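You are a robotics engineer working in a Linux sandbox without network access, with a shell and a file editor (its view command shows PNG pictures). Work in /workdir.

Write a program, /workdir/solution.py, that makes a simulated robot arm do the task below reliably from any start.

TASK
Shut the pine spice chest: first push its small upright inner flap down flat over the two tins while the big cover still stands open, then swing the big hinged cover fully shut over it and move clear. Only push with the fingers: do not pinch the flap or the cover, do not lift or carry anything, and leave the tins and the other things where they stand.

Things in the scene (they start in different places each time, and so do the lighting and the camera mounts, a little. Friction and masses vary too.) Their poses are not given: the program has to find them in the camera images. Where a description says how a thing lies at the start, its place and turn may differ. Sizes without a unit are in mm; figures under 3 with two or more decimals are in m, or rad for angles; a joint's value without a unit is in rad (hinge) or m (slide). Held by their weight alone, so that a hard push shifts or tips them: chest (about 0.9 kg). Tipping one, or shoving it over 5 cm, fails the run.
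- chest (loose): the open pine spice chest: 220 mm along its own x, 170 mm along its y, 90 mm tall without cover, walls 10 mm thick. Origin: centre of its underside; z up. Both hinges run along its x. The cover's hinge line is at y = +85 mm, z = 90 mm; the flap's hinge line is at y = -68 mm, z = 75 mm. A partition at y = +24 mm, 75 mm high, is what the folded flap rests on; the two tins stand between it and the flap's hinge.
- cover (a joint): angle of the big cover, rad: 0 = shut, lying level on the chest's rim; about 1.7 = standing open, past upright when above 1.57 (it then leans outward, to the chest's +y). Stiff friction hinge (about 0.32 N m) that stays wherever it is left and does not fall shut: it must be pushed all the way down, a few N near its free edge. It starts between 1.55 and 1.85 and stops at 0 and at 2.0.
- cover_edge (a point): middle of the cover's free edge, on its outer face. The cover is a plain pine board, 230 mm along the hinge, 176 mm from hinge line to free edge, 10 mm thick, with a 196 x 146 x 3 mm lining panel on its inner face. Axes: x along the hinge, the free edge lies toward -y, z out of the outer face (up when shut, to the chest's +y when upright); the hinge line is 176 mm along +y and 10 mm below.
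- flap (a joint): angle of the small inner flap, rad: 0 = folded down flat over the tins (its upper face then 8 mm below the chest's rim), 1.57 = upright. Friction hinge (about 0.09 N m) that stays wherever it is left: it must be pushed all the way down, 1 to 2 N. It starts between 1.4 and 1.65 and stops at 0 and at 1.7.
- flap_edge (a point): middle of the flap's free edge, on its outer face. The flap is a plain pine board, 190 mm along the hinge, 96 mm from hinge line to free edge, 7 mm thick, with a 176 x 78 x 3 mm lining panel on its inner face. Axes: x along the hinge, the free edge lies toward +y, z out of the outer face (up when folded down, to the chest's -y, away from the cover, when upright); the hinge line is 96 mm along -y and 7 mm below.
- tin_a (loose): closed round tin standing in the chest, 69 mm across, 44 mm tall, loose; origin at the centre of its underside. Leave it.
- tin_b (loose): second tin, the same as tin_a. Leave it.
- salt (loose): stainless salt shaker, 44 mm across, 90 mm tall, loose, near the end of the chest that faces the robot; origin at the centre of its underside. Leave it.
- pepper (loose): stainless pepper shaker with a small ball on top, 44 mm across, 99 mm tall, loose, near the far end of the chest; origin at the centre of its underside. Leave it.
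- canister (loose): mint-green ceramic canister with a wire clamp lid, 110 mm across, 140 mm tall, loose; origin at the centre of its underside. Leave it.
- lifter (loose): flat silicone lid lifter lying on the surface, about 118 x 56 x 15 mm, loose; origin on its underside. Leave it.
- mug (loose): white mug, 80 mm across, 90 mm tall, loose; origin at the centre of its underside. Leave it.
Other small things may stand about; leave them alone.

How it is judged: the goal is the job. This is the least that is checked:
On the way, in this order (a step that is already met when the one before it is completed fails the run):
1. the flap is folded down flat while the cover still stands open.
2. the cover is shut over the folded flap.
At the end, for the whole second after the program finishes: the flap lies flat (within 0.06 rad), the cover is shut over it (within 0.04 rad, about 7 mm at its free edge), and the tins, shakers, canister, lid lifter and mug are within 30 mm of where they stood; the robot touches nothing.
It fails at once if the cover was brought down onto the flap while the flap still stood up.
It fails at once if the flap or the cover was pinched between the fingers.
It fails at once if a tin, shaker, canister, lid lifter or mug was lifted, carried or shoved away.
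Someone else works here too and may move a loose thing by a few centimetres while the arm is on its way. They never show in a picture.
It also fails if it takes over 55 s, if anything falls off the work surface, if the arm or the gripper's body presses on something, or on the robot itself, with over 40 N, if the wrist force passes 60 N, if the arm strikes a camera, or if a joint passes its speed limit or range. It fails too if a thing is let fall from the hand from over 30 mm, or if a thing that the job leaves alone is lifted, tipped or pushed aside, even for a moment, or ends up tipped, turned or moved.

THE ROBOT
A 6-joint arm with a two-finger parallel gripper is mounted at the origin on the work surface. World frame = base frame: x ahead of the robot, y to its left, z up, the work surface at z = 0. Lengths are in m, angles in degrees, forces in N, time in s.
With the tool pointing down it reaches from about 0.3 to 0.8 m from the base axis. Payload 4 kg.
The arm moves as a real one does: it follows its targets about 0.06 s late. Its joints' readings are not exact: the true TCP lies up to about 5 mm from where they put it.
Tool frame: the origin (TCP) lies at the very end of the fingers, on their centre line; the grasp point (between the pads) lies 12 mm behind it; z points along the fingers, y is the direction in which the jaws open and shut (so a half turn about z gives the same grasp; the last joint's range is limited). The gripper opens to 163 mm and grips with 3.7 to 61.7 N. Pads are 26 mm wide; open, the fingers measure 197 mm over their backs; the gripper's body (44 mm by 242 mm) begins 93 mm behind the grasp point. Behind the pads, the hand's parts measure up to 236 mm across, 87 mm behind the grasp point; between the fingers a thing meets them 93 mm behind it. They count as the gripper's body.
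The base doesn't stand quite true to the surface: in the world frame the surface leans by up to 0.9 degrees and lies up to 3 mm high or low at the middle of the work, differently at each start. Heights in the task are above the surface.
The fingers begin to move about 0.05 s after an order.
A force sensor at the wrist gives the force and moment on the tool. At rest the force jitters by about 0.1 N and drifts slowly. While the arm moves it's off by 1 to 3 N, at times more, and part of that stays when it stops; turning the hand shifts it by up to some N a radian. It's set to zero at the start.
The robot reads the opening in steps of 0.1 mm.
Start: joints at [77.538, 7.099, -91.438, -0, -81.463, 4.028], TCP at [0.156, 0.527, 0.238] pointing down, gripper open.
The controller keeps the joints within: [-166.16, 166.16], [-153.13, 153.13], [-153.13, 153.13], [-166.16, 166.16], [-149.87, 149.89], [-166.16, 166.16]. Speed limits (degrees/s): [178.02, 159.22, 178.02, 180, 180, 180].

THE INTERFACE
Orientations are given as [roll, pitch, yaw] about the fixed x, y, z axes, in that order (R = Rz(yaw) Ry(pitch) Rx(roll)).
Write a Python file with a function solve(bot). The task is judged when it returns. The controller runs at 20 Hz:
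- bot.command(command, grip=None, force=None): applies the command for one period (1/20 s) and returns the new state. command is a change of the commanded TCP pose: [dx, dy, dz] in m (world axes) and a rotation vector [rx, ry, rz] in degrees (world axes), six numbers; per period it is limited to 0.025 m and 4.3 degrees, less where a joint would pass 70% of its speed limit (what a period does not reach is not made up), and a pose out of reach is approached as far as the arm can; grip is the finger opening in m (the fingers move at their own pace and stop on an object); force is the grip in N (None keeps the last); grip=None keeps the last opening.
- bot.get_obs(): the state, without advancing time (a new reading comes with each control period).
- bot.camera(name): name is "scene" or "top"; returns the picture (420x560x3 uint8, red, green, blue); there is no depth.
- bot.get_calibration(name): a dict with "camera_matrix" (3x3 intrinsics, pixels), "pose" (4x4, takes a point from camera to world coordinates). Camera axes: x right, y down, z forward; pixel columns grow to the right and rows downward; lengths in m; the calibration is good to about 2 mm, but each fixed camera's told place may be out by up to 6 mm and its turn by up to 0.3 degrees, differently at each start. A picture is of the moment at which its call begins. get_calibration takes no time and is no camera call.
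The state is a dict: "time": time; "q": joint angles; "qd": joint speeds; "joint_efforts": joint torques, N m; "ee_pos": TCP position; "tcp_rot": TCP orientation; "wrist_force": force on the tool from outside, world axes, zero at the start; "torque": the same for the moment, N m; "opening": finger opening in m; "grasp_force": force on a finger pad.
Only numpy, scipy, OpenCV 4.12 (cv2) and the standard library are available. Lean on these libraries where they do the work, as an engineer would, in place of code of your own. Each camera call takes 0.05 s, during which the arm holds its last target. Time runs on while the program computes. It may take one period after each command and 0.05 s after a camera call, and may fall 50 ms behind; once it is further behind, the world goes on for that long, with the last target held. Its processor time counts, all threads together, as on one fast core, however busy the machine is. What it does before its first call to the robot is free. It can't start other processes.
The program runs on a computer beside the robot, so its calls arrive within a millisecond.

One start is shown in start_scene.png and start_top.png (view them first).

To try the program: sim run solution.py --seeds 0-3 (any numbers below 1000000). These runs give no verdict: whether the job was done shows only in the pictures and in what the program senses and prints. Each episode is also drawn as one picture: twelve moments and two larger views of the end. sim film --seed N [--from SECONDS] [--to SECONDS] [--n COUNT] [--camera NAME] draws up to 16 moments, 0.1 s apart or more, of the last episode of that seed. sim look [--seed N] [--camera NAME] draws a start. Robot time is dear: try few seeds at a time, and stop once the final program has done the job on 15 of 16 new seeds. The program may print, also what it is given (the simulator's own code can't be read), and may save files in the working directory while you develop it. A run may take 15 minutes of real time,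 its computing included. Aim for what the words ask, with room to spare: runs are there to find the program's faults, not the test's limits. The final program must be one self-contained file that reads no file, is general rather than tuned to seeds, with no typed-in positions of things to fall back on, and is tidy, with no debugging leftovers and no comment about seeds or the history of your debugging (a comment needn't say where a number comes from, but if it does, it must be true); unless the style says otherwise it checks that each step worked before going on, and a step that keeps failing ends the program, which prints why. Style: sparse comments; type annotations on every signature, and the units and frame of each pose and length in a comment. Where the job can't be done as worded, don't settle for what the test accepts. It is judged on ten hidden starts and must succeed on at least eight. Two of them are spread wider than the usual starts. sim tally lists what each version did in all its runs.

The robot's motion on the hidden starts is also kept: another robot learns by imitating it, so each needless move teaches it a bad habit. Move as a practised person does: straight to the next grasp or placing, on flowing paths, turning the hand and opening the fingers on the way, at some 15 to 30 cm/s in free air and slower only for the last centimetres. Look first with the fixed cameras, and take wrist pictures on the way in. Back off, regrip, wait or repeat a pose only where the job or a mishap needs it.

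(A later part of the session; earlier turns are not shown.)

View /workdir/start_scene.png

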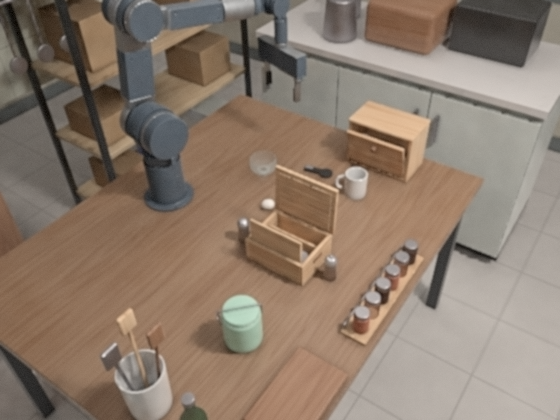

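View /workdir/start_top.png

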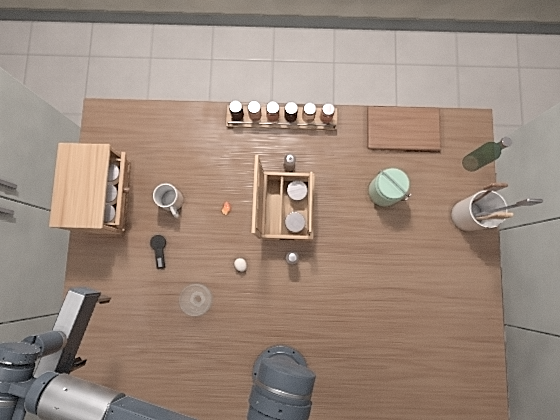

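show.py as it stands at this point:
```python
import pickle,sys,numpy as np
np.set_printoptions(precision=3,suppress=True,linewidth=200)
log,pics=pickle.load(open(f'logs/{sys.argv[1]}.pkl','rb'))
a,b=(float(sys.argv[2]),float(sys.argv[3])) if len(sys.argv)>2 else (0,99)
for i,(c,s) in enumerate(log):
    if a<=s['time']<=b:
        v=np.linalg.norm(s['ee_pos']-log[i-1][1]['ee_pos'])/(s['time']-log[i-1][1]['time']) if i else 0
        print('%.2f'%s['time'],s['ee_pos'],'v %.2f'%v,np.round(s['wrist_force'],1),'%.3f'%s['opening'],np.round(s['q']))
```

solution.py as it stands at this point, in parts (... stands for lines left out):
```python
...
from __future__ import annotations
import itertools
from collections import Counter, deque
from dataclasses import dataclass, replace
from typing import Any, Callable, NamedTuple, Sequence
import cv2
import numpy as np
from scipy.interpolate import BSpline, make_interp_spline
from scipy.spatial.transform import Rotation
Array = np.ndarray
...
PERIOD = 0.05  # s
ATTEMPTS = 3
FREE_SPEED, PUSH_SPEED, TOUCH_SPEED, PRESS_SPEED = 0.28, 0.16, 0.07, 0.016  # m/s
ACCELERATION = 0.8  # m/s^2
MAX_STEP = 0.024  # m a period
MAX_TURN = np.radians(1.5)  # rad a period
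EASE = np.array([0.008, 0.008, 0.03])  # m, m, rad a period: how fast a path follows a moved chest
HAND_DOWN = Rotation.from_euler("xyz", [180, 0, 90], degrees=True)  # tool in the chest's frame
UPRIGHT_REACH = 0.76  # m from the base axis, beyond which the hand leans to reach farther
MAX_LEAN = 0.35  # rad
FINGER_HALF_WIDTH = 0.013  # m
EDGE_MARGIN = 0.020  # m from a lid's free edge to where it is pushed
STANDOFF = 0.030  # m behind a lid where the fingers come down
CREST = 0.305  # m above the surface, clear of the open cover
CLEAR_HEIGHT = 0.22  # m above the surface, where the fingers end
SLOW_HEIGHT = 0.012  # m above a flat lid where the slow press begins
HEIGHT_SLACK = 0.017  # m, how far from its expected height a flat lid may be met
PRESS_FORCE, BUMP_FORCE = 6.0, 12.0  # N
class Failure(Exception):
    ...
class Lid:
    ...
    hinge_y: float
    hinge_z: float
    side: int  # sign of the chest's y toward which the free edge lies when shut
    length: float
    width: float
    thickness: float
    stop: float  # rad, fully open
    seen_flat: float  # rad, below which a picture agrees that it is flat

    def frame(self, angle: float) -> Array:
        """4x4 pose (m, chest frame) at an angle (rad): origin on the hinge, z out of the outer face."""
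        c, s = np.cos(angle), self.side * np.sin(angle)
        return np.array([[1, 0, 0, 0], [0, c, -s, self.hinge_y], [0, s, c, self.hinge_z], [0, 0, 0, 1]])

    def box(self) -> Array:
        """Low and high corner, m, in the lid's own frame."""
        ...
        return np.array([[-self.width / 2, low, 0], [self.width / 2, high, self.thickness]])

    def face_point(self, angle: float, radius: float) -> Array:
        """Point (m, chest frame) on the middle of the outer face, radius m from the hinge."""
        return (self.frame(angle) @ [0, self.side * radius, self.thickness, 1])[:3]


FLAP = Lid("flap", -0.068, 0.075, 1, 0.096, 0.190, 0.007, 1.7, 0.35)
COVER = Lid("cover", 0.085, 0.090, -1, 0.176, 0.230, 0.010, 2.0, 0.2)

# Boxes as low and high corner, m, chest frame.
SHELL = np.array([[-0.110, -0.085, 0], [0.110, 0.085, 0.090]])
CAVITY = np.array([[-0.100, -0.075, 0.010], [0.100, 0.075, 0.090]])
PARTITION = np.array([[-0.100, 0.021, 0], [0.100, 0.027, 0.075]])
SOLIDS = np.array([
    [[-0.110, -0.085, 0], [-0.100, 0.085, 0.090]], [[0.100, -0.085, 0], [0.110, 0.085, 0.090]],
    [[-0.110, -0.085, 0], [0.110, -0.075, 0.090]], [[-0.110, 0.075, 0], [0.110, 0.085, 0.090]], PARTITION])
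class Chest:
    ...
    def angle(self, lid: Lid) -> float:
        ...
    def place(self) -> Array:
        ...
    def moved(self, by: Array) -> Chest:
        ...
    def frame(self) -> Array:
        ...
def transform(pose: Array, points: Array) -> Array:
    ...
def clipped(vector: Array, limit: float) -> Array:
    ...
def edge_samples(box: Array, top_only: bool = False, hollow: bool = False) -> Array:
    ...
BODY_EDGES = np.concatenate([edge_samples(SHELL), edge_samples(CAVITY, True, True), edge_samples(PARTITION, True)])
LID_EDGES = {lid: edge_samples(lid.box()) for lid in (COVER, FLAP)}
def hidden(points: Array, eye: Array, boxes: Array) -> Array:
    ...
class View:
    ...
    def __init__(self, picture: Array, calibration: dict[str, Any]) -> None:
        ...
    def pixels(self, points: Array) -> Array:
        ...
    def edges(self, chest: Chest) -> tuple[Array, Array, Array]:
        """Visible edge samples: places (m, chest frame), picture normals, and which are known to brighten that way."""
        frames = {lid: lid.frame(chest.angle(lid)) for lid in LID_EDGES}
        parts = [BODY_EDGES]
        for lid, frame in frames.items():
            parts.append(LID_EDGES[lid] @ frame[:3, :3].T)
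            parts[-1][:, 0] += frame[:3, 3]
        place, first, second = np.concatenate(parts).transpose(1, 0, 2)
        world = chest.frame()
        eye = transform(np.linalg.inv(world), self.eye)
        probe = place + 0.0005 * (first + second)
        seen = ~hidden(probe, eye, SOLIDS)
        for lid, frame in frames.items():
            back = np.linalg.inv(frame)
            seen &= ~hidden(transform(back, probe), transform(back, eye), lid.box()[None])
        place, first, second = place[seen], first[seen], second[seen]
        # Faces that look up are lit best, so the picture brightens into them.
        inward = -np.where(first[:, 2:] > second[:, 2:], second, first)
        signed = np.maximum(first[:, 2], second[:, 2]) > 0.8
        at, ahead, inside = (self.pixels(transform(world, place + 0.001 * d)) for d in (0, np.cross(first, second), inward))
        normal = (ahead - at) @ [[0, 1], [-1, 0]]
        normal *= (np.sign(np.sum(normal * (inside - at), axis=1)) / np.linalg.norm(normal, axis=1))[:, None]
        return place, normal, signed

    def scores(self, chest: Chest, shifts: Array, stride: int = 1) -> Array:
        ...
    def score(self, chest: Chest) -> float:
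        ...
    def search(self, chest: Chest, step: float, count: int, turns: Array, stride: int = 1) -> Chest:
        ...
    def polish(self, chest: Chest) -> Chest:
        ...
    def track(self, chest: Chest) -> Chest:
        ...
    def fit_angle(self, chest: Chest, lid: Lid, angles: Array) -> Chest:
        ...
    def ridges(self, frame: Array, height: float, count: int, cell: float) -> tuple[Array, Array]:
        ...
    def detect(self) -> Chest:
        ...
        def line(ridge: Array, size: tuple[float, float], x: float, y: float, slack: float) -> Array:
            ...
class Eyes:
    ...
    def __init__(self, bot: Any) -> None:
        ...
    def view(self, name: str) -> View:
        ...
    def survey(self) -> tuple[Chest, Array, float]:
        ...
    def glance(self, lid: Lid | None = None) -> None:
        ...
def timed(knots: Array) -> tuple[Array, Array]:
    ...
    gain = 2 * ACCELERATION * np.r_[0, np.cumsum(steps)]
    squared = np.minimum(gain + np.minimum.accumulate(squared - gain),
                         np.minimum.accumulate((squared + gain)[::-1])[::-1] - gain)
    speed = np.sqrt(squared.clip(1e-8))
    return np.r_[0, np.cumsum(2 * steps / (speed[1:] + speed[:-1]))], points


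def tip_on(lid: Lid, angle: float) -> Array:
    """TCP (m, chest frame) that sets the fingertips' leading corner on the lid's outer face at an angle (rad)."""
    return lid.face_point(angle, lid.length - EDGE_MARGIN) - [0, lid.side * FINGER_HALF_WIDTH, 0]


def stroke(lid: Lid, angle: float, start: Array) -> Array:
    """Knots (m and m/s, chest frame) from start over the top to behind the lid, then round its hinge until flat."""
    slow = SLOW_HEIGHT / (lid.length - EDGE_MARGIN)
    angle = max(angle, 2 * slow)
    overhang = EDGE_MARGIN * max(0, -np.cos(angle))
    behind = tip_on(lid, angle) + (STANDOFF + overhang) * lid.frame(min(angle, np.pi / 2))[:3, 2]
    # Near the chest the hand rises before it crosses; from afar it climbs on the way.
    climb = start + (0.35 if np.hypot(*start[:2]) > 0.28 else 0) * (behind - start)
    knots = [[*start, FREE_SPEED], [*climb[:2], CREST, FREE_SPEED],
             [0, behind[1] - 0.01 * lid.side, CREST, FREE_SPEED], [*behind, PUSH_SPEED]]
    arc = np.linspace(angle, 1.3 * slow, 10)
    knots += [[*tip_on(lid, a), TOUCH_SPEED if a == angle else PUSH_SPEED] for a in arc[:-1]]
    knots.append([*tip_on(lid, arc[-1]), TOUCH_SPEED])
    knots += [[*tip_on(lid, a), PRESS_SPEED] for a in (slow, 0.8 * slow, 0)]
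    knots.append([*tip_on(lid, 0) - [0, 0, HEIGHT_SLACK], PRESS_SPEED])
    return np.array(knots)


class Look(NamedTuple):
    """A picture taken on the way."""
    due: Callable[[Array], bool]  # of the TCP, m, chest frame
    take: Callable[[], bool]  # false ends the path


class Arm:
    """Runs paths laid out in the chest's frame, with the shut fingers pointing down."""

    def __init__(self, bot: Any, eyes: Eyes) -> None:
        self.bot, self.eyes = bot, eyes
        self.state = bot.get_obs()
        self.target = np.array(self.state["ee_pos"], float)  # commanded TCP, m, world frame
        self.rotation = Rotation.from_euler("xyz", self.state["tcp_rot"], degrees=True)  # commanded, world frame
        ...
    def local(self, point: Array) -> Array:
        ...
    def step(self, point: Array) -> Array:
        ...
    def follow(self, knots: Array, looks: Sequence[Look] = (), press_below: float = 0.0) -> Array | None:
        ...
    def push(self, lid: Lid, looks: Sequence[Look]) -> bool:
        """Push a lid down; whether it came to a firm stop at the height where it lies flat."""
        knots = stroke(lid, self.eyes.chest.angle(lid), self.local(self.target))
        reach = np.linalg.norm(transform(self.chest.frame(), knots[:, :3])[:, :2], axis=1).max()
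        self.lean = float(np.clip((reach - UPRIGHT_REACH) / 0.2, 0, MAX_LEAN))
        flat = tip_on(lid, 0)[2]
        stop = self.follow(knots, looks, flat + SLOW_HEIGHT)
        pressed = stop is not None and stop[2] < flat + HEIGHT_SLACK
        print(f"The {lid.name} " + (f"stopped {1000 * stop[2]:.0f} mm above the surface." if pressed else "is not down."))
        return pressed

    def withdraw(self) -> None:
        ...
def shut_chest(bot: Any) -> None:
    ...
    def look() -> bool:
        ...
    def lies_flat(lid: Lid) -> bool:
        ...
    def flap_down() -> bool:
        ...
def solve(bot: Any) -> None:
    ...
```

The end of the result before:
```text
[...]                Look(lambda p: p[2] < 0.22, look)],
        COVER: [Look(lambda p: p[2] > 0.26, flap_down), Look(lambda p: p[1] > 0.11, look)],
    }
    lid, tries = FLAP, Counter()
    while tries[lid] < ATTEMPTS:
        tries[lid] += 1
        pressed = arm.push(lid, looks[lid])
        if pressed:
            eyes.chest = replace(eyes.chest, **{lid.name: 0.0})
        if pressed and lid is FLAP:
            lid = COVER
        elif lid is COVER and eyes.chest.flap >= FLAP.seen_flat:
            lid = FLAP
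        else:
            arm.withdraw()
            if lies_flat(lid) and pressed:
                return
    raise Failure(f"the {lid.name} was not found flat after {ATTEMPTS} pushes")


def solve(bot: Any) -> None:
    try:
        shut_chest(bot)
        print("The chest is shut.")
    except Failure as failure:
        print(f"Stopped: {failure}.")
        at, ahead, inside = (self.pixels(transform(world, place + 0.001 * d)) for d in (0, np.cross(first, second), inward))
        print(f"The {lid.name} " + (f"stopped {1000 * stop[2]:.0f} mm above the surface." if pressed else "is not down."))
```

```bash
cd /workdir; python3 - <<'E'
s=open('solution.py').read()
s=s.replace("""        at, ahead, inside = (self.pixels(transform(world, place + 0.001 * d)) for d in (0, np.cross(first, second), inward))
""","""        along = np.cross(first, second)
        at, ahead, inside = (self.pixels(transform(world, place + 0.001 * d)) for d in (0, along, inward))
""")
s=s.replace("""        print(f"The {lid.name} " + (f"stopped {1000 * stop[2]:.0f} mm above the surface." if pressed else "is not down."))
""","""        outcome = f"stopped {1000 * stop[2]:.0f} mm above the surface" if pressed else "is not down"
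        print(f"The {lid.name} {outcome}.")
""")
open('solution.py','w').write(s)
E
sim run solution.py --seeds 100-107
```

```text
seed 100: ran (12.73 s, 0.33 s of it while the program computed)
  peaks (forces smoothed over 0.04 s; joint_speed as a share of its limit): {'wrist_N': 21.11, 'joint_speed': 0.25}
  printed:
    The flap stopped 80 mm above the surface.
    The cover stopped 98 mm above the surface.
    The chest is shut.
seed 101: ran (13.58 s, 0.33 s of it while the program computed)
  peaks (forces smoothed over 0.04 s; joint_speed as a share of its limit): {'wrist_N': 18.2, 'joint_speed': 0.28}
  printed:
    The flap stopped 79 mm above the surface.
    The cover stopped 97 mm above the surface.
    The chest is shut.
seed 102: ran (12.97 s, 0.33 s of it while the program computed)
  peaks (forces smoothed over 0.04 s; joint_speed as a share of its limit): {'wrist_N': 19.07, 'joint_speed': 0.27}
  printed:
    The flap stopped 79 mm above the surface.
    The cover stopped 96 mm above the surface.
    The chest is shut.
seed 103: ran (13.38 s, 0.33 s of it while the program computed)
  peaks (forces smoothed over 0.04 s; joint_speed as a share of its limit): {'wrist_N': 21.15, 'joint_speed': 0.36}
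  printed:
    The flap stopped 78 mm above the surface.
    The cover stopped 96 mm above the surface.
    The chest is shut.
seed 104: ran (13.04 s, 0.34 s of it while the program computed)
  peaks (forces smoothed over 0.04 s; joint_speed as a share of its limit): {'wrist_N': 23.21, 'joint_speed': 0.26}
  printed:
    The flap stopped 80 mm above the surface.
    The cover stopped 97 mm above the surface.
    The chest is shut.
seed 105: ran (12.48 s, 0.33 s of it while the program computed)
  peaks (forces smoothed over 0.04 s; joint_speed as a share of its limit): {'wrist_N': 23.2, 'joint_speed': 0.28}
  printed:
    The flap stopped 83 mm above the surface.
    The cover stopped 101 mm above the surface.
    The chest is shut.
seed 106: ran (13.58 s, 0.33 s of it while the program computed)
  peaks (forces smoothed over 0.04 s; joint_speed as a share of its limit): {'wrist_N': 17.74, 'joint_speed': 0.31}
  printed:
    The flap stopped 80 mm above the surface.
    The cover stopped 98 mm above the surface.
    The chest is shut.
seed 107: ran (13.43 s, 0.33 s of it while the program computed)
  peaks (forces smoothed over 0.04 s; joint_speed as a share of its limit): {'wrist_N': 18.05, 'joint_speed': 0.28}
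  printed:
    The flap stopped 80 mm above the surface.
    The cover stopped 98 mm above the surface.
    The chest is shut.
seed 100 drawn, picture: /workdir/pics/film_31_100.png
seed 101 drawn, picture: /workdir/pics/film_31_101.png
seed 102 drawn, picture: /workdir/pics/film_31_102.png
seed 103 drawn, picture: /workdir/pics/film_31_103.png
seed 104 drawn, picture: /workdir/pics/film_31_104.png
seed 105 drawn, picture: /workdir/pics/film_31_105.png
seed 106 drawn, picture: /workdir/pics/film_31_106.png
seed 107 drawn, picture: /workdir/pics/film_31_107.png
8 run
```

```bash
cd /workdir; sim run solution.py --seeds 108-115 | grep -v drawn; cat > mont.py <<'E'
import cv2,glob,numpy as np
for out,seeds in (('a.png',range(100,108)),('b.png',range(108,116))):
    rows=[]
    for s in seeds:
        im=cv2.imread(glob.glob(f'pics/film_*_{s}.png')[0])
        t=lambda i: cv2.resize(im[i//4*225+55:i//4*225+195, i%4*300+90:i%4*300+245],(243,220),interpolation=cv2.INTER_CUBIC)
        rows.append(np.hstack([t(i) for i in (0,3,4,6,7,8)]+[cv2.resize(im[675+110:675+390,600+180:600+490],(243,220))]))
    cv2.imwrite(out,np.vstack(rows))
E
python3 mont.py
```

View /workdir/a.png

View /workdir/b.png

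```text
seed 108: ran (12.75 s, 0.35 s of it while the program computed)
  peaks (forces smoothed over 0.04 s; joint_speed as a share of its limit): {'wrist_N': 24.2, 'joint_speed': 0.32}
  printed:
    The flap stopped 82 mm above the surface.
    The cover stopped 99 mm above the surface.
    The chest is shut.
seed 109: ran (12.28 s, 0.33 s of it while the program computed)
  peaks (forces smoothed over 0.04 s; joint_speed as a share of its limit): {'wrist_N': 20.78, 'joint_speed': 0.27}
  printed:
    The flap stopped 81 mm above the surface.
    The cover stopped 100 mm above the surface.
    The chest is shut.
seed 110: ran (12.99 s, 0.34 s of it while the program computed)
  peaks (forces smoothed over 0.04 s; joint_speed as a share of its limit): {'wrist_N': 18.0, 'joint_speed': 0.33}
  printed:
    The flap stopped 81 mm above the surface.
    The cover stopped 99 mm above the surface.
    The chest is shut.
seed 111: ran (13.13 s, 0.33 s of it while the program computed)
  peaks (forces smoothed over 0.04 s; joint_speed as a share of its limit): {'wrist_N': 17.53, 'joint_speed': 0.3}
  printed:
    The flap stopped 83 mm above the surface.
    The cover stopped 101 mm above the surface.
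    The chest is seen 9 mm from where it was.
    The chest is shut.
seed 112: ran (13.3 s, 0.35 s of it while the program computed)
  peaks (forces smoothed over 0.04 s; joint_speed as a share of its limit): {'wrist_N': 18.8, 'joint_speed': 0.26}
  printed:
    The flap stopped 78 mm above the surface.
    The cover stopped 96 mm above the surface.
    The chest is shut.
seed 113: ran (13.38 s, 0.33 s of it while the program computed)
  peaks (forces smoothed over 0.04 s; joint_speed as a share of its limit): {'wrist_N': 22.57, 'joint_speed': 0.31}
  printed:
    The flap stopped 82 mm above the surface.
    The cover stopped 100 mm above the surface.
    The chest is shut.
seed 114: ran (13.43 s, 0.33 s of it while the program computed)
  peaks (forces smoothed over 0.04 s; joint_speed as a share of its limit): {'wrist_N': 21.95, 'joint_speed': 0.29}
  printed:
    The flap stopped 80 mm above the surface.
    The cover stopped 98 mm above the surface.
    The chest is shut.
seed 115: ran (13.72 s, 0.33 s of it while the program computed)
  peaks (forces smoothed over 0.04 s; joint_speed as a share of its limit): {'wrist_N': 15.49, 'joint_speed': 0.33}
  printed:
    The flap stopped 79 mm above the surface.
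    The cover stopped 97 mm above the surface.
    The chest is shut.
8 run
```

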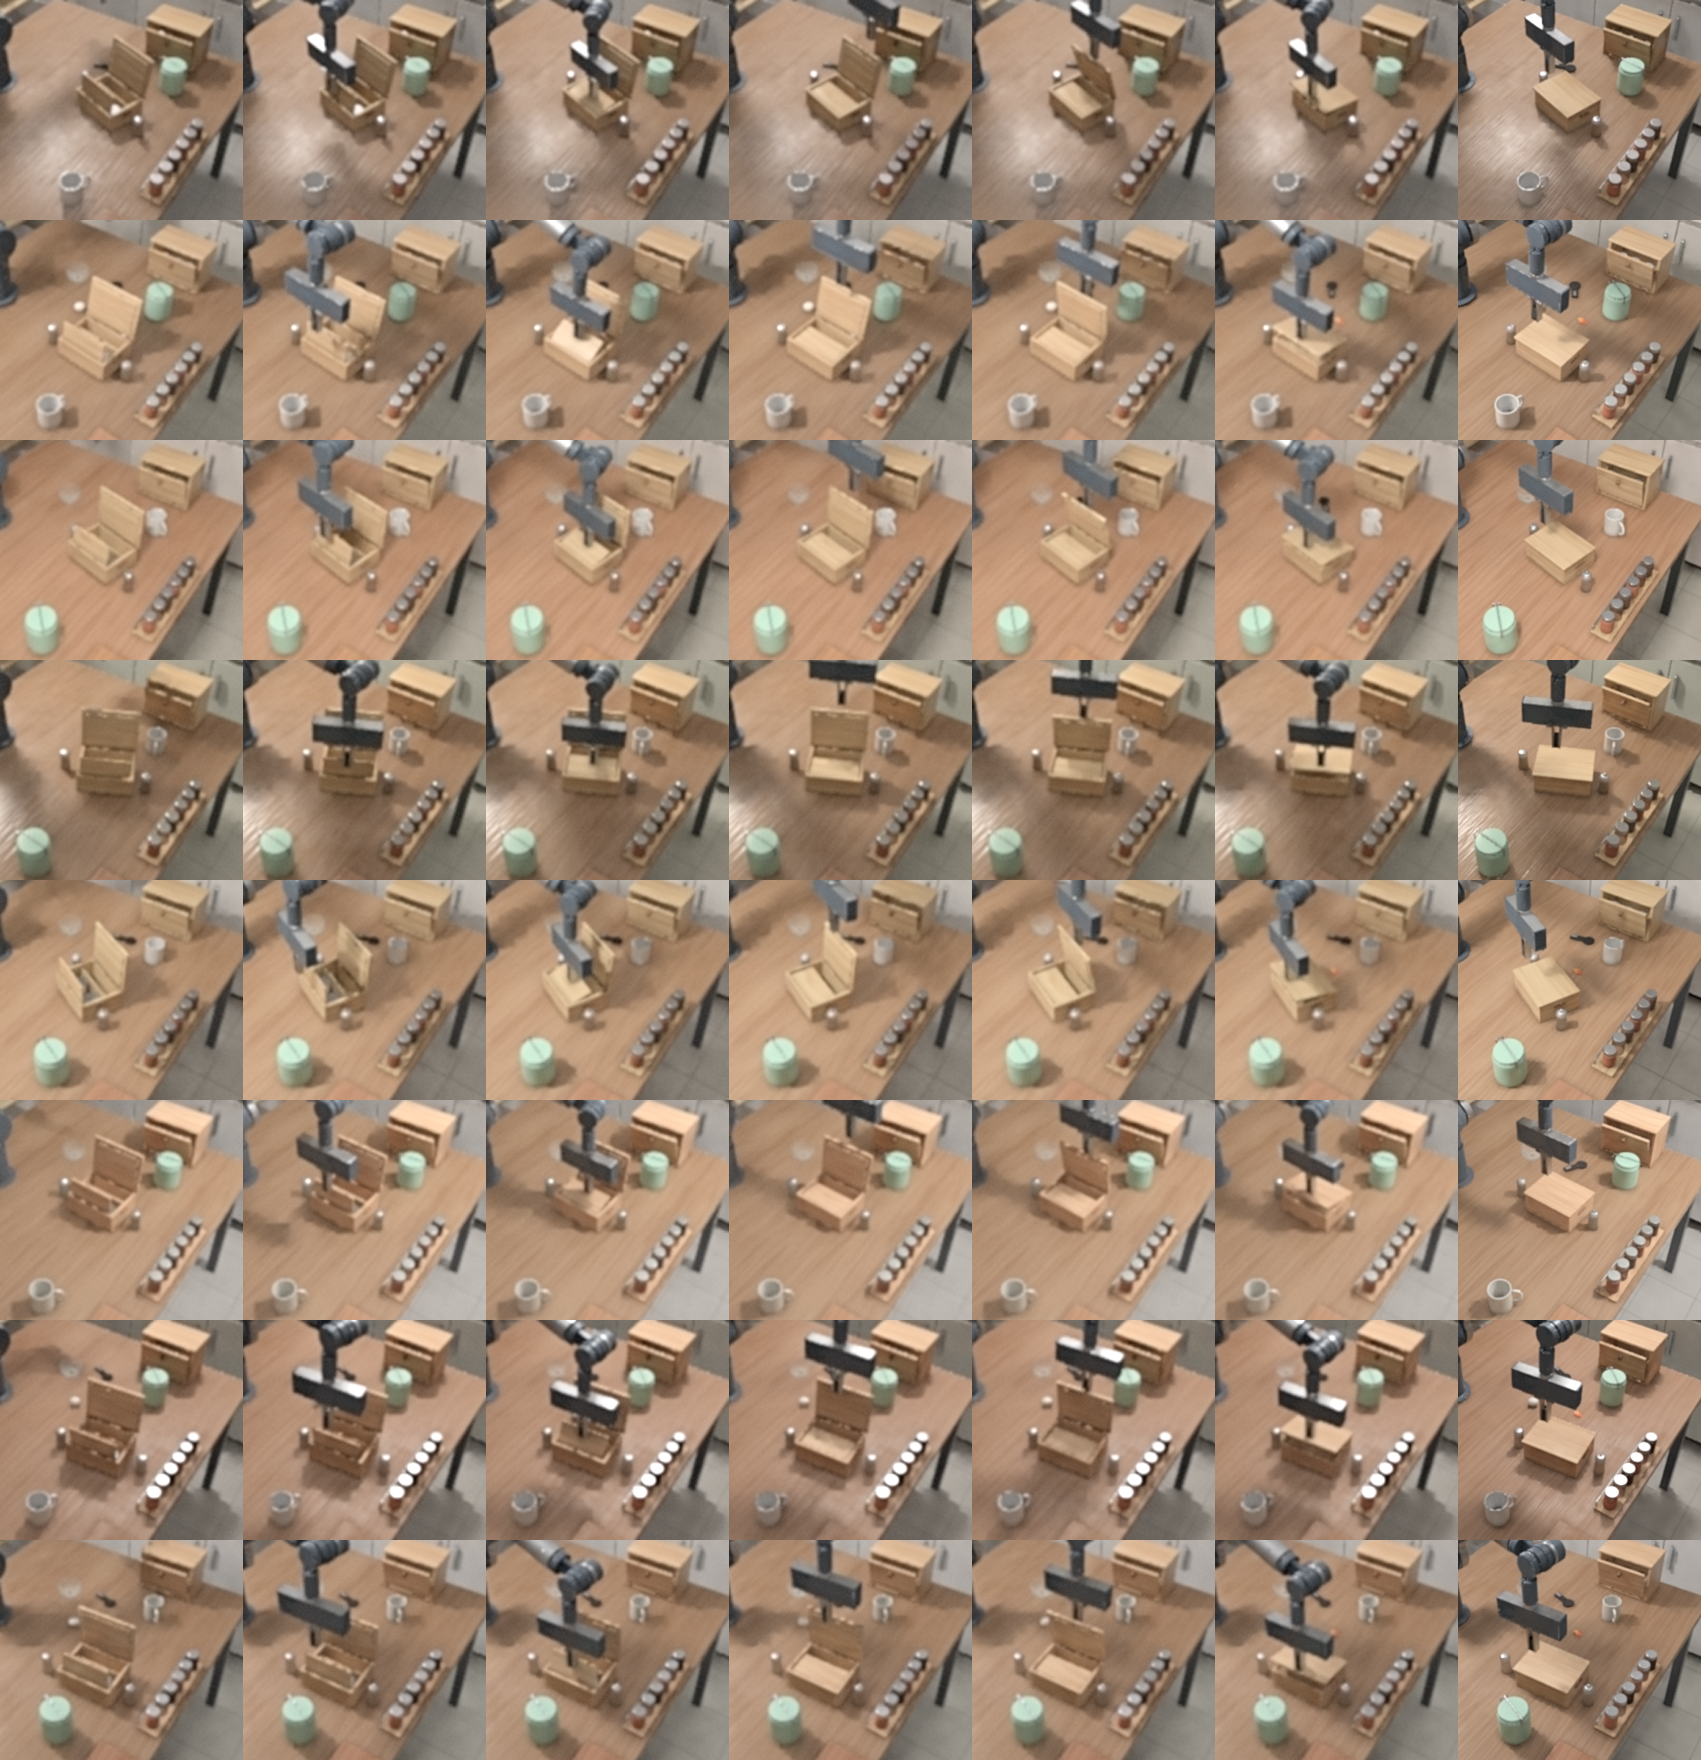

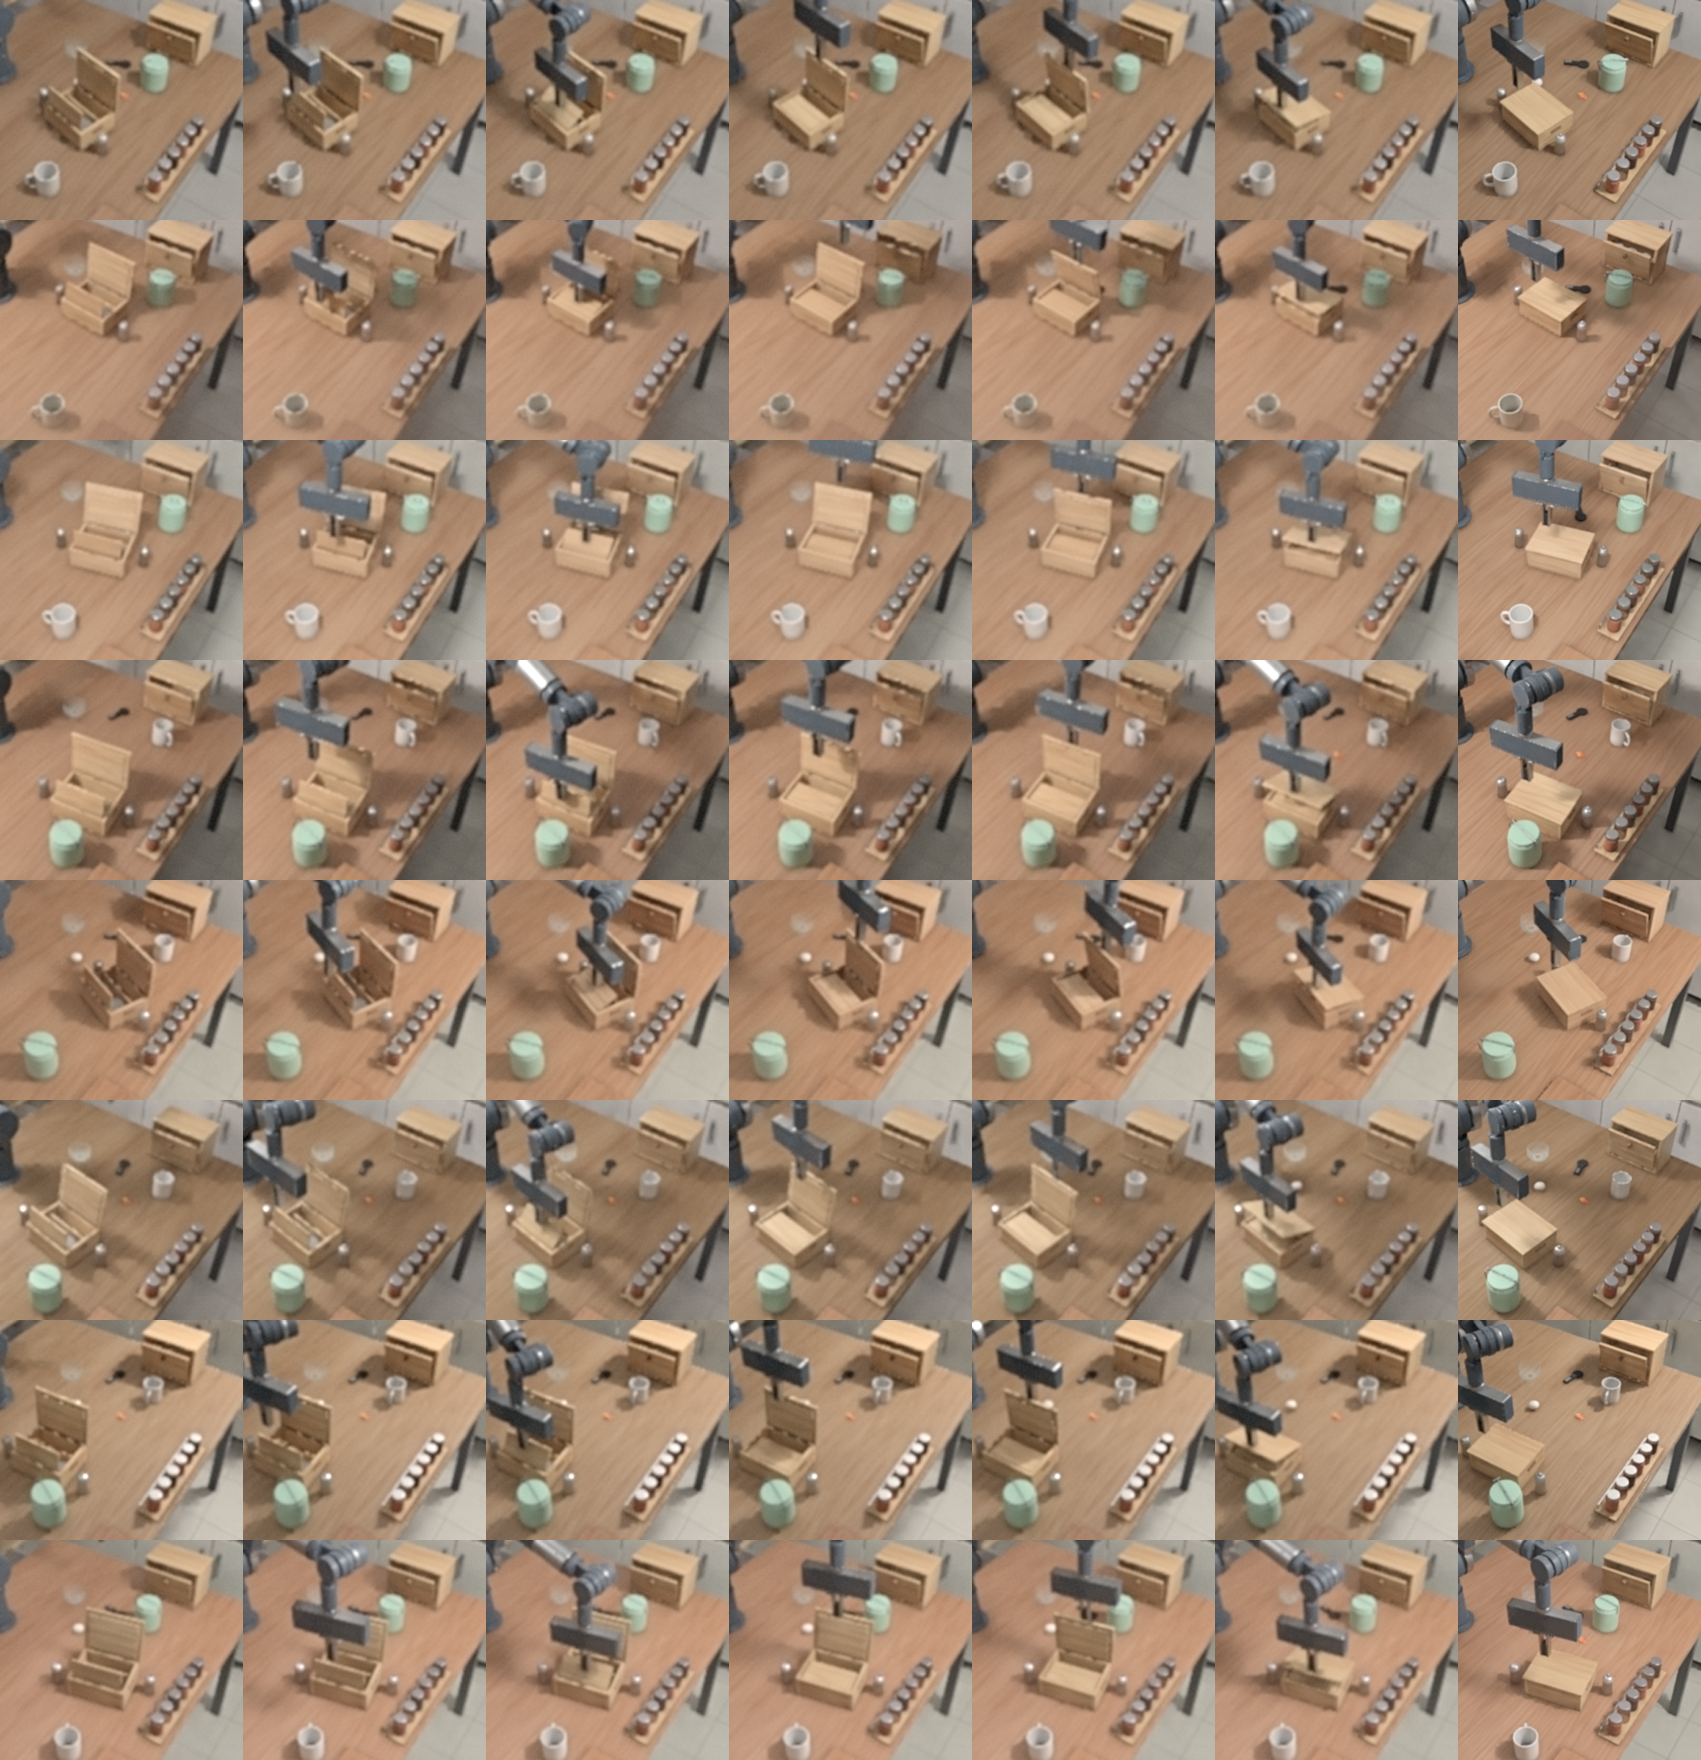

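```bash
cd /workdir; sim film --seed 111 --from 7 --to 12.5 --n 12; python3 - <<'E'
import cv2,glob,numpy as np,os
f=max(glob.glob('pics/part_*'),key=os.path.getmtime); im=cv2.imread(f)
T=[im[i//4*225+105:i//4*225+185,i%4*300+105:i%4*300+195] for i in range(12)]
U=[cv2.resize(t,None,fx=4,fy=4,interpolation=cv2.INTER_CUBIC) for t in T]
for u in U:
    for k in range(40,360,40): u[:,k]=u[:,k]*.75; u[min(k,319)]=u[min(k,319)]*.75
cv2.imwrite('a.png',np.vstack([np.hstack(U[i:i+4]) for i in (0,4,8)]))
E
sim tally
```

View /workdir/a.png

```text
picture: /workdir/pics/part_1_111.png
version 1, cap.py: 4 runs, on seeds 0-3; peak wrist force 0 N, highest fall 0 mm, largest shift of a thing to be left alone 0 mm
version 2, cap.py: 10 runs, on seeds 4-13; peak wrist force 0 N, highest fall 0 mm, largest shift of a thing to be left alone 0 mm
version 3, dev.py: 2 runs, on seeds 0-1; peak wrist force 27 N, highest fall 0 mm, largest shift of a thing to be left alone 0 mm
version 4, dev.py: 4 runs, on seeds 0-3; peak wrist force 22 N, highest fall 0 mm, largest shift of a thing to be left alone 1 mm
version 5, x1.py: 1 runs, on seeds 4; peak wrist force 18 N, highest fall 0 mm, largest shift of a thing to be left alone 0 mm
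version 6, x2.py: 1 runs, on seeds 13; peak wrist force 16 N, highest fall 0 mm, largest shift of a thing to be left alone 2 mm
version 7, x3.py: 1 runs, on seeds 6; peak wrist force 23 N, highest fall 0 mm, largest shift of a thing to be left alone 4 mm
version 8, solution.py as it stands: 16 runs, on seeds 100-115; peak wrist force 24 N, highest fall 0 mm, largest shift of a thing to be left alone 12 mm
```

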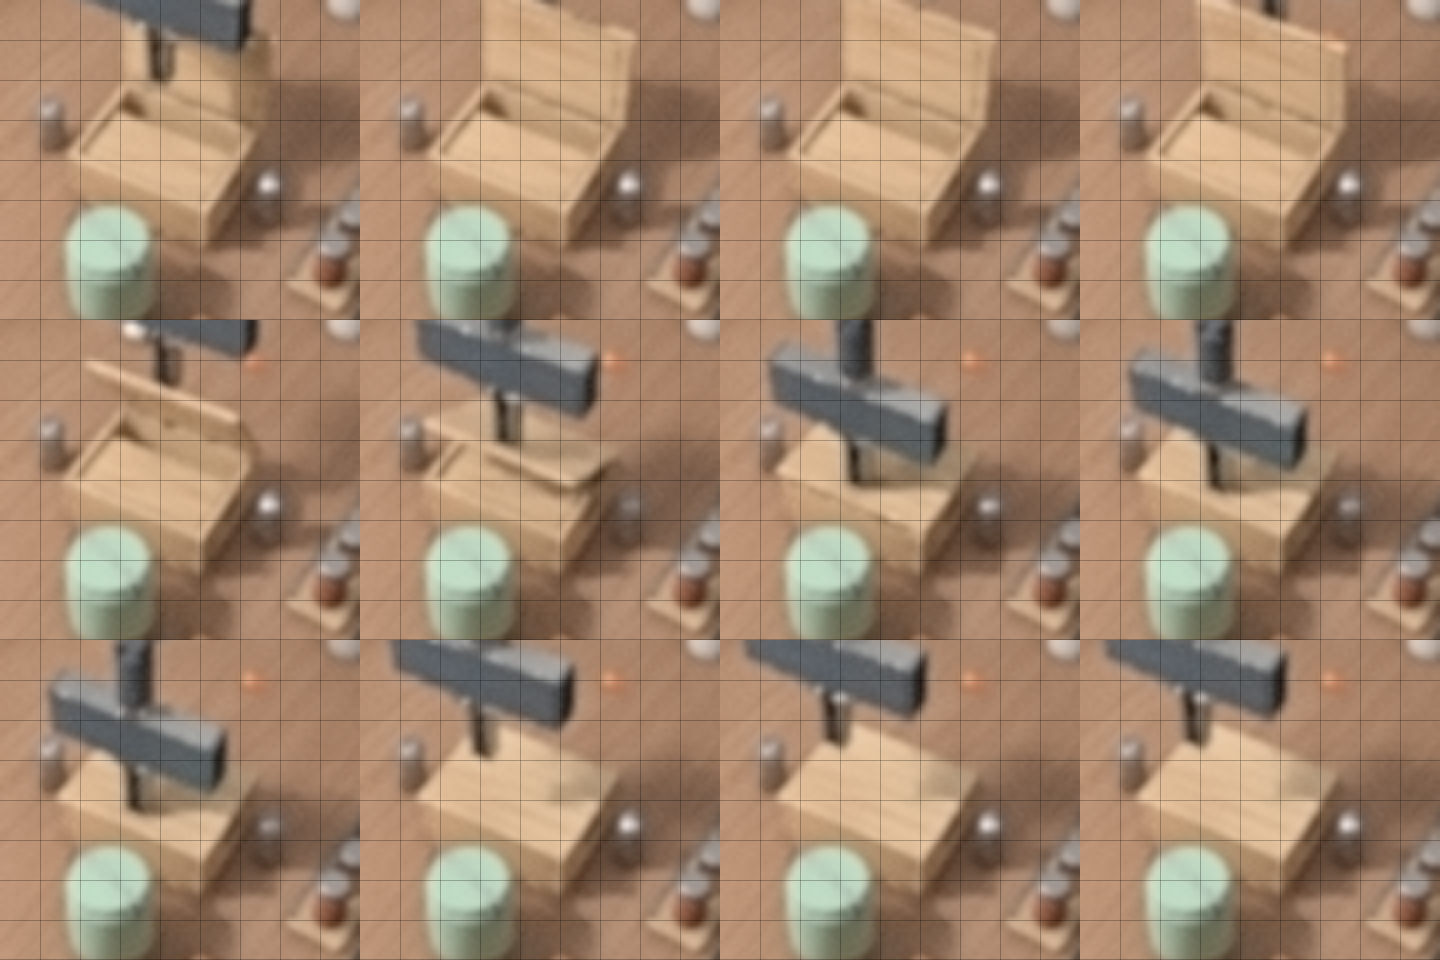

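```bash
cd /workdir; cp solution.py v8.txt; python3 - <<'E'
s=open('solution.py').read()
def rep(a,b):
    global s
    assert s.count(a)==1,a
    s=s.replace(a,b)
rep("EDGE_MARGIN = 0.020  # m from a lid's free edge to where it is pushed","EDGE_MARGIN = 0.018  # m from a lid's free edge to where it is first touched\nSTEEP = 0.8  # rad, above which a push on a lid is mostly sideways")
rep("agrees that it is flat\n","agrees that it is flat\n    slide: float  # m/rad that the fingertips slide toward the hinge while it is steep\n")
rep("1.7, 0.35)","1.7, 0.35, 0.0)");rep("2.0, 0.2)","2.0, 0.2, 0.025)")
a=s.index("def tip_on");b=s.index("class Look")
s=s[:a]+'''def stroke(lid: Lid, angle: float, start: Array) -> Array:
    """Knots (m and m/s, chest frame) from start over the top to behind the lid, then round its hinge until flat."""
    angle = max(angle, 0.35)

    def radius(a: float) -> float:
        """m from the hinge. Sliding inward makes the fingers' friction hold the loose chest down on the surface."""
        return lid.length - EDGE_MARGIN - lid.slide * max(0, angle - max(a, STEEP))

    def tip(a: float) -> Array:
        """TCP (m, chest frame) that sets the fingertips' leading corner on the outer face at an angle (rad)."""
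        return lid.face_point(a, radius(a)) - [0, lid.side * FINGER_HALF_WIDTH, 0]

    overhang = EDGE_MARGIN * max(0, -np.cos(angle))
    behind = tip(angle) + (STANDOFF + overhang) * lid.frame(min(angle, np.pi / 2))[:3, 2]
    # Near the chest the hand rises before it crosses; from afar it climbs on the way.
    climb = start + (0.35 if np.hypot(*start[:2]) > 0.28 else 0) * (behind - start)
    knots = [[*start, FREE_SPEED], [*climb[:2], CREST, FREE_SPEED],
             [0, behind[1] - 0.01 * lid.side, CREST, FREE_SPEED], [*behind, PUSH_SPEED]]
    slow = SLOW_HEIGHT / radius(0)
    speeds = [TOUCH_SPEED, *[PUSH_SPEED] * 8, TOUCH_SPEED]
    knots += [[*tip(a), v] for a, v in zip(np.linspace(angle, 1.3 * slow, len(speeds)), speeds)]
    knots += [[*tip(a), PRESS_SPEED] for a in (slow, 0.8 * slow, 0)]
    knots.append([*tip(0) - [0, 0, HEIGHT_SLACK], PRESS_SPEED])
    return np.array(knots)


'''+s[b:]
rep("flat = tip_on(lid, 0)[2]","flat = lid.hinge_z + lid.thickness")
open('solution.py','w').write(s)
E
cat solution.py wrap.txt > dev.py; sim run dev.py --seeds 111; sim tally | tail -1; python3 show.py $(basename $(ls -t logs/*|head -1) .pkl) 7.8 10.2
```

```text
seed 111: ran (13.08 s, 0.33 s of it while the program computed)
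  peaks (forces smoothed over 0.04 s; joint_speed as a share of its limit): {'wrist_N': 17.5, 'joint_speed': 0.3}
  printed:
    The flap stopped 83 mm above the surface.
    The cover stopped 101 mm above the surface.
    The chest is shut.
    logs/dec8eb.pkl
seed 111 drawn, picture: /workdir/pics/film_40_111.png
1 run
The program as it stands hasn't run.
7.83 [0.59  0.014 0.291] v 0.14 [0.3 1.1 1.3] 0.000 [  5.  13. -79.   0. -88. -92.]
7.88 [0.589 0.017 0.285] v 0.13 [0.3 2.1 0.5] 0.000 [  5.  13. -80.   0. -87. -92.]
7.93 [0.589 0.017 0.279] v 0.12 [ 0.8 -1.   0.6] 0.000 [  5.  13. -81.   0. -87. -92.]
7.98 [0.589 0.016 0.273] v 0.13 [ 0.4 -0.7  0.8] 0.000 [  5.  13. -81.   0. -86. -92.]
8.03 [0.59  0.014 0.265] v 0.16 [-1.6 -0.4 -0.4] 0.000 [  5.  13. -82.   0. -85. -92.]
8.08 [0.59  0.01  0.257] v 0.18 [-0.4 -0.  -1.9] 0.000 [  5.  13. -83.   0. -84. -93.]
8.13 [0.589 0.005 0.25 ] v 0.16 [ 0.   1.2 -3.1] 0.000 [  4.  13. -83.   0. -84. -93.]
8.18 [ 0.589 -0.     0.247] v 0.13 [ 0.5 -0.7 -1.6] 0.000 [  4.  13. -83.   0. -83. -94.]
8.23 [ 0.59  -0.006  0.245] v 0.12 [ 1.3  0.4 -2.1] 0.000 [  3.  14. -83.   0. -83. -94.]
8.28 [ 0.59  -0.012  0.245] v 0.11 [-0.2  1.7  2. ] 0.000 [  3.  14. -83.   0. -83. -95.]
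8.33 [ 0.591 -0.017  0.246] v 0.11 [ 0.2  1.5 -1.1] 0.000 [  2.  14. -83.   0. -83. -95.]
8.38 [ 0.593 -0.021  0.246] v 0.10 [ 0.1  2.2 -2. ] 0.000 [  2.  14. -83.   0. -83. -96.]
8.43 [ 0.594 -0.026  0.247] v 0.10 [-0.7  3.3 -1.5] 0.000 [  1.  14. -83.   0. -83. -96.]
8.48 [ 0.595 -0.031  0.247] v 0.10 [ 1.5  2.2 -0.3] 0.000 [  1.  14. -83.   0. -83. -97.]
8.53 [ 0.596 -0.037  0.246] v 0.11 [0.  2.6 1.7] 0.000 [  0.  14. -82.   0. -83. -97.]
8.58 [ 0.597 -0.043  0.245] v 0.13 [-0.5  2.   1.7] 0.000 [ -0.  14. -82.   0. -83. -98.]
8.63 [ 0.598 -0.05   0.244] v 0.15 [-0.6  1.8  1.4] 0.000 [ -1.  15. -82.   0. -83. -99.]
8.68 [ 0.599 -0.058  0.241] v 0.16 [-0.4  1.6  1.4] 0.000 [ -2.  15. -82.   0. -83. -99.]
8.73 [ 0.6   -0.066  0.238] v 0.17 [-0.   2.6  3.1] 0.000 [  -3.   15.  -82.    0.  -83. -100.]
8.78 [ 0.601 -0.073  0.235] v 0.17 [1.2 1.3 2.7] 0.000 [  -3.   16.  -82.    0.  -82. -101.]
8.83 [ 0.601 -0.081  0.231] v 0.17 [ 0.6 -0.   2.2] 0.000 [  -4.   16.  -82.    0.  -82. -101.]
8.88 [ 0.602 -0.088  0.227] v 0.16 [-1.4  1.   2.2] 0.000 [  -5.   17.  -82.    0.  -82. -102.]
8.93 [ 0.603 -0.094  0.223] v 0.16 [-1.3  0.1  2.3] 0.000 [  -5.   17.  -82.    0.  -81. -103.]
8.98 [ 0.604 -0.101  0.219] v 0.16 [-2.6  0.8  2.2] 0.000 [  -6.   17.  -82.    0.  -81. -103.]
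9.03 [ 0.605 -0.107  0.214] v 0.15 [-0.8  1.2  1.4] 0.000 [  -6.   18.  -82.    0.  -80. -104.]
9.08 [ 0.606 -0.113  0.209] v 0.15 [-1.1  2.2  1.7] 0.000 [  -7.   18.  -82.    0.  -80. -104.]
9.13 [ 0.608 -0.119  0.204] v 0.15 [-2.   0.4  2.8] 0.000 [  -8.   19.  -82.    0.  -79. -105.]
9.18 [ 0.609 -0.124  0.199] v 0.16 [-0.4  0.1  1.8] 0.000 [  -8.   19.  -82.    0.  -79. -105.]
9.23 [ 0.609 -0.13   0.193] v 0.16 [-0.1 -0.7  3.1] 0.000 [  -9.   20.  -82.    0.  -78. -106.]
9.28 [ 0.61  -0.135  0.186] v 0.16 [-0.2  0.1  1.9] 0.000 [  -9.   20.  -82.    0.  -78. -106.]
9.33 [ 0.61 -0.14  0.18] v 0.16 [ 1.1 -0.4  2.8] 0.000 [  -9.   21.  -82.    0.  -77. -107.]
9.38 [ 0.61  -0.145  0.174] v 0.16 [0.  1.5 1. ] 0.000 [ -10.   21.  -82.    0.  -76. -107.]
9.43 [ 0.611 -0.15   0.167] v 0.16 [1.  0.3 1.9] 0.000 [ -10.   22.  -83.    0.  -76. -108.]
9.48 [ 0.611 -0.154  0.16 ] v 0.16 [0.7 0.9 1.2] 0.000 [ -11.   22.  -83.    0.  -75. -108.]
9.53 [ 0.612 -0.158  0.153] v 0.16 [0.8 0.6 0.6] 0.000 [ -11.   23.  -83.    0.  -75. -108.]
9.58 [ 0.612 -0.161  0.146] v 0.16 [-0.3  0.6 -0.1] 0.000 [ -11.   23.  -83.    0.  -74. -109.]
9.63 [ 0.612 -0.164  0.138] v 0.16 [ 1.9  0.5 -0.5] 0.000 [ -12.   24.  -83.    0.  -73. -109.]
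9.68 [ 0.612 -0.166  0.131] v 0.15 [ 1.   1.1 -0.1] 0.000 [ -12.   24.  -83.    0.  -72. -109.]
9.73 [ 0.612 -0.168  0.125] v 0.13 [0.6 1.2 1. ] 0.000 [ -12.   25.  -84.    0.  -72. -109.]
9.78 [ 0.612 -0.169  0.12 ] v 0.11 [1.  1.6 1.2] 0.000 [ -12.   25.  -84.    0.  -71. -109.]
9.83 [ 0.612 -0.17   0.116] v 0.08 [1.5 0.7 0.9] 0.000 [ -12.   25.  -84.    0.  -71. -109.]
9.88 [ 0.612 -0.171  0.113] v 0.05 [-0.1  1.5  0.5] 0.000 [ -12.   25.  -84.    0.  -71. -109.]
9.93 [ 0.612 -0.171  0.112] v 0.03 [-0.4  0.8  1. ] 0.000 [ -12.   25.  -84.    0.  -71. -109.]
9.98 [ 0.612 -0.171  0.111] v 0.01 [-1.   0.8  1.1] 0.000 [ -12.   25.  -84.    0.  -71. -109.]
10.03 [ 0.613 -0.171  0.111] v 0.01 [-1.   0.9  1.3] 0.000 [ -12.   25.  -84.    0.  -71. -110.]
10.08 [ 0.613 -0.171  0.111] v 0.01 [-1.5  0.7  1.2] 0.000 [ -12.   25.  -84.    0.  -70. -110.]
10.13 [ 0.613 -0.171  0.111] v 0.01 [-1.3  0.7  1.7] 0.000 [ -12.   25.  -84.    0.  -70. -110.]
10.18 [ 0.613 -0.172  0.11 ] v 0.01 [-1.   0.2  2. ] 0.000 [ -12.   25.  -84.    0.  -70. -110.]
```

```bash
cd /workdir; sim tally | tail -3; sim run solution.py --seeds 200-207 | grep -v drawn; sim tally | tail -1
```

```text
version 8, solution.py: 16 runs, on seeds 100-115; peak wrist force 24 N, highest fall 0 mm, largest shift of a thing to be left alone 12 mm
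version 9, dev.py: 1 runs, on seeds 111; peak wrist force 18 N, highest fall 0 mm, largest shift of a thing to be left alone 4 mm
The program as it stands hasn't run.
seed 200: ran (12.73 s, 0.33 s of it while the program computed)
  peaks (forces smoothed over 0.04 s; joint_speed as a share of its limit): {'wrist_N': 20.59, 'joint_speed': 0.26}
  printed:
    The flap stopped 82 mm above the surface.
    The cover stopped 100 mm above the surface.
    The chest is shut.
seed 201: ran (13.43 s, 0.33 s of it while the program computed)
  peaks (forces smoothed over 0.04 s; joint_speed as a share of its limit): {'wrist_N': 22.55, 'joint_speed': 0.3}
  printed:
    The flap stopped 78 mm above the surface.
    The cover stopped 95 mm above the surface.
    The chest is shut.
seed 202: ran (13.47 s, 0.33 s of it while the program computed)
  peaks (forces smoothed over 0.04 s; joint_speed as a share of its limit): {'wrist_N': 20.5, 'joint_speed': 0.36}
  printed:
    The flap stopped 78 mm above the surface.
    The cover stopped 96 mm above the surface.
    The chest is shut.
seed 203: ran (12.92 s, 0.33 s of it while the program computed)
  peaks (forces smoothed over 0.04 s; joint_speed as a share of its limit): {'wrist_N': 18.07, 'joint_speed': 0.26}
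  printed:
    The flap stopped 82 mm above the surface.
    The cover stopped 101 mm above the surface.
    The chest is shut.
seed 204: ran (12.72 s, 0.33 s of it while the program computed)
  peaks (forces smoothed over 0.04 s; joint_speed as a share of its limit): {'wrist_N': 22.27, 'joint_speed': 0.32}
  printed:
    The flap stopped 82 mm above the surface.
    The cover stopped 100 mm above the surface.
    The chest is shut.
seed 205: ran (12.98 s, 0.33 s of it while the program computed)
  peaks (forces smoothed over 0.04 s; joint_speed as a share of its limit): {'wrist_N': 21.47, 'joint_speed': 0.26}
  printed:
    The flap stopped 81 mm above the surface.
    The cover stopped 99 mm above the surface.
    The chest is shut.
seed 206: ran (13.38 s, 0.33 s of it while the program computed)
  peaks (forces smoothed over 0.04 s; joint_speed as a share of its limit): {'wrist_N': 22.42, 'joint_speed': 0.32}
  printed:
    The flap stopped 78 mm above the surface.
    The cover stopped 96 mm above the surface.
    The chest is shut.
seed 207: ran (13.28 s, 0.33 s of it while the program computed)
  peaks (forces smoothed over 0.04 s; joint_speed as a share of its limit): {'wrist_N': 19.27, 'joint_speed': 0.29}
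  printed:
    The flap stopped 82 mm above the surface.
    The cover stopped 101 mm above the surface.
    The chest is shut.
8 run
version 10, solution.py as it stands: 8 runs, on seeds 200-207; peak wrist force 23 N, highest fall 0 mm, largest shift of a thing to be left alone 2 mm
```

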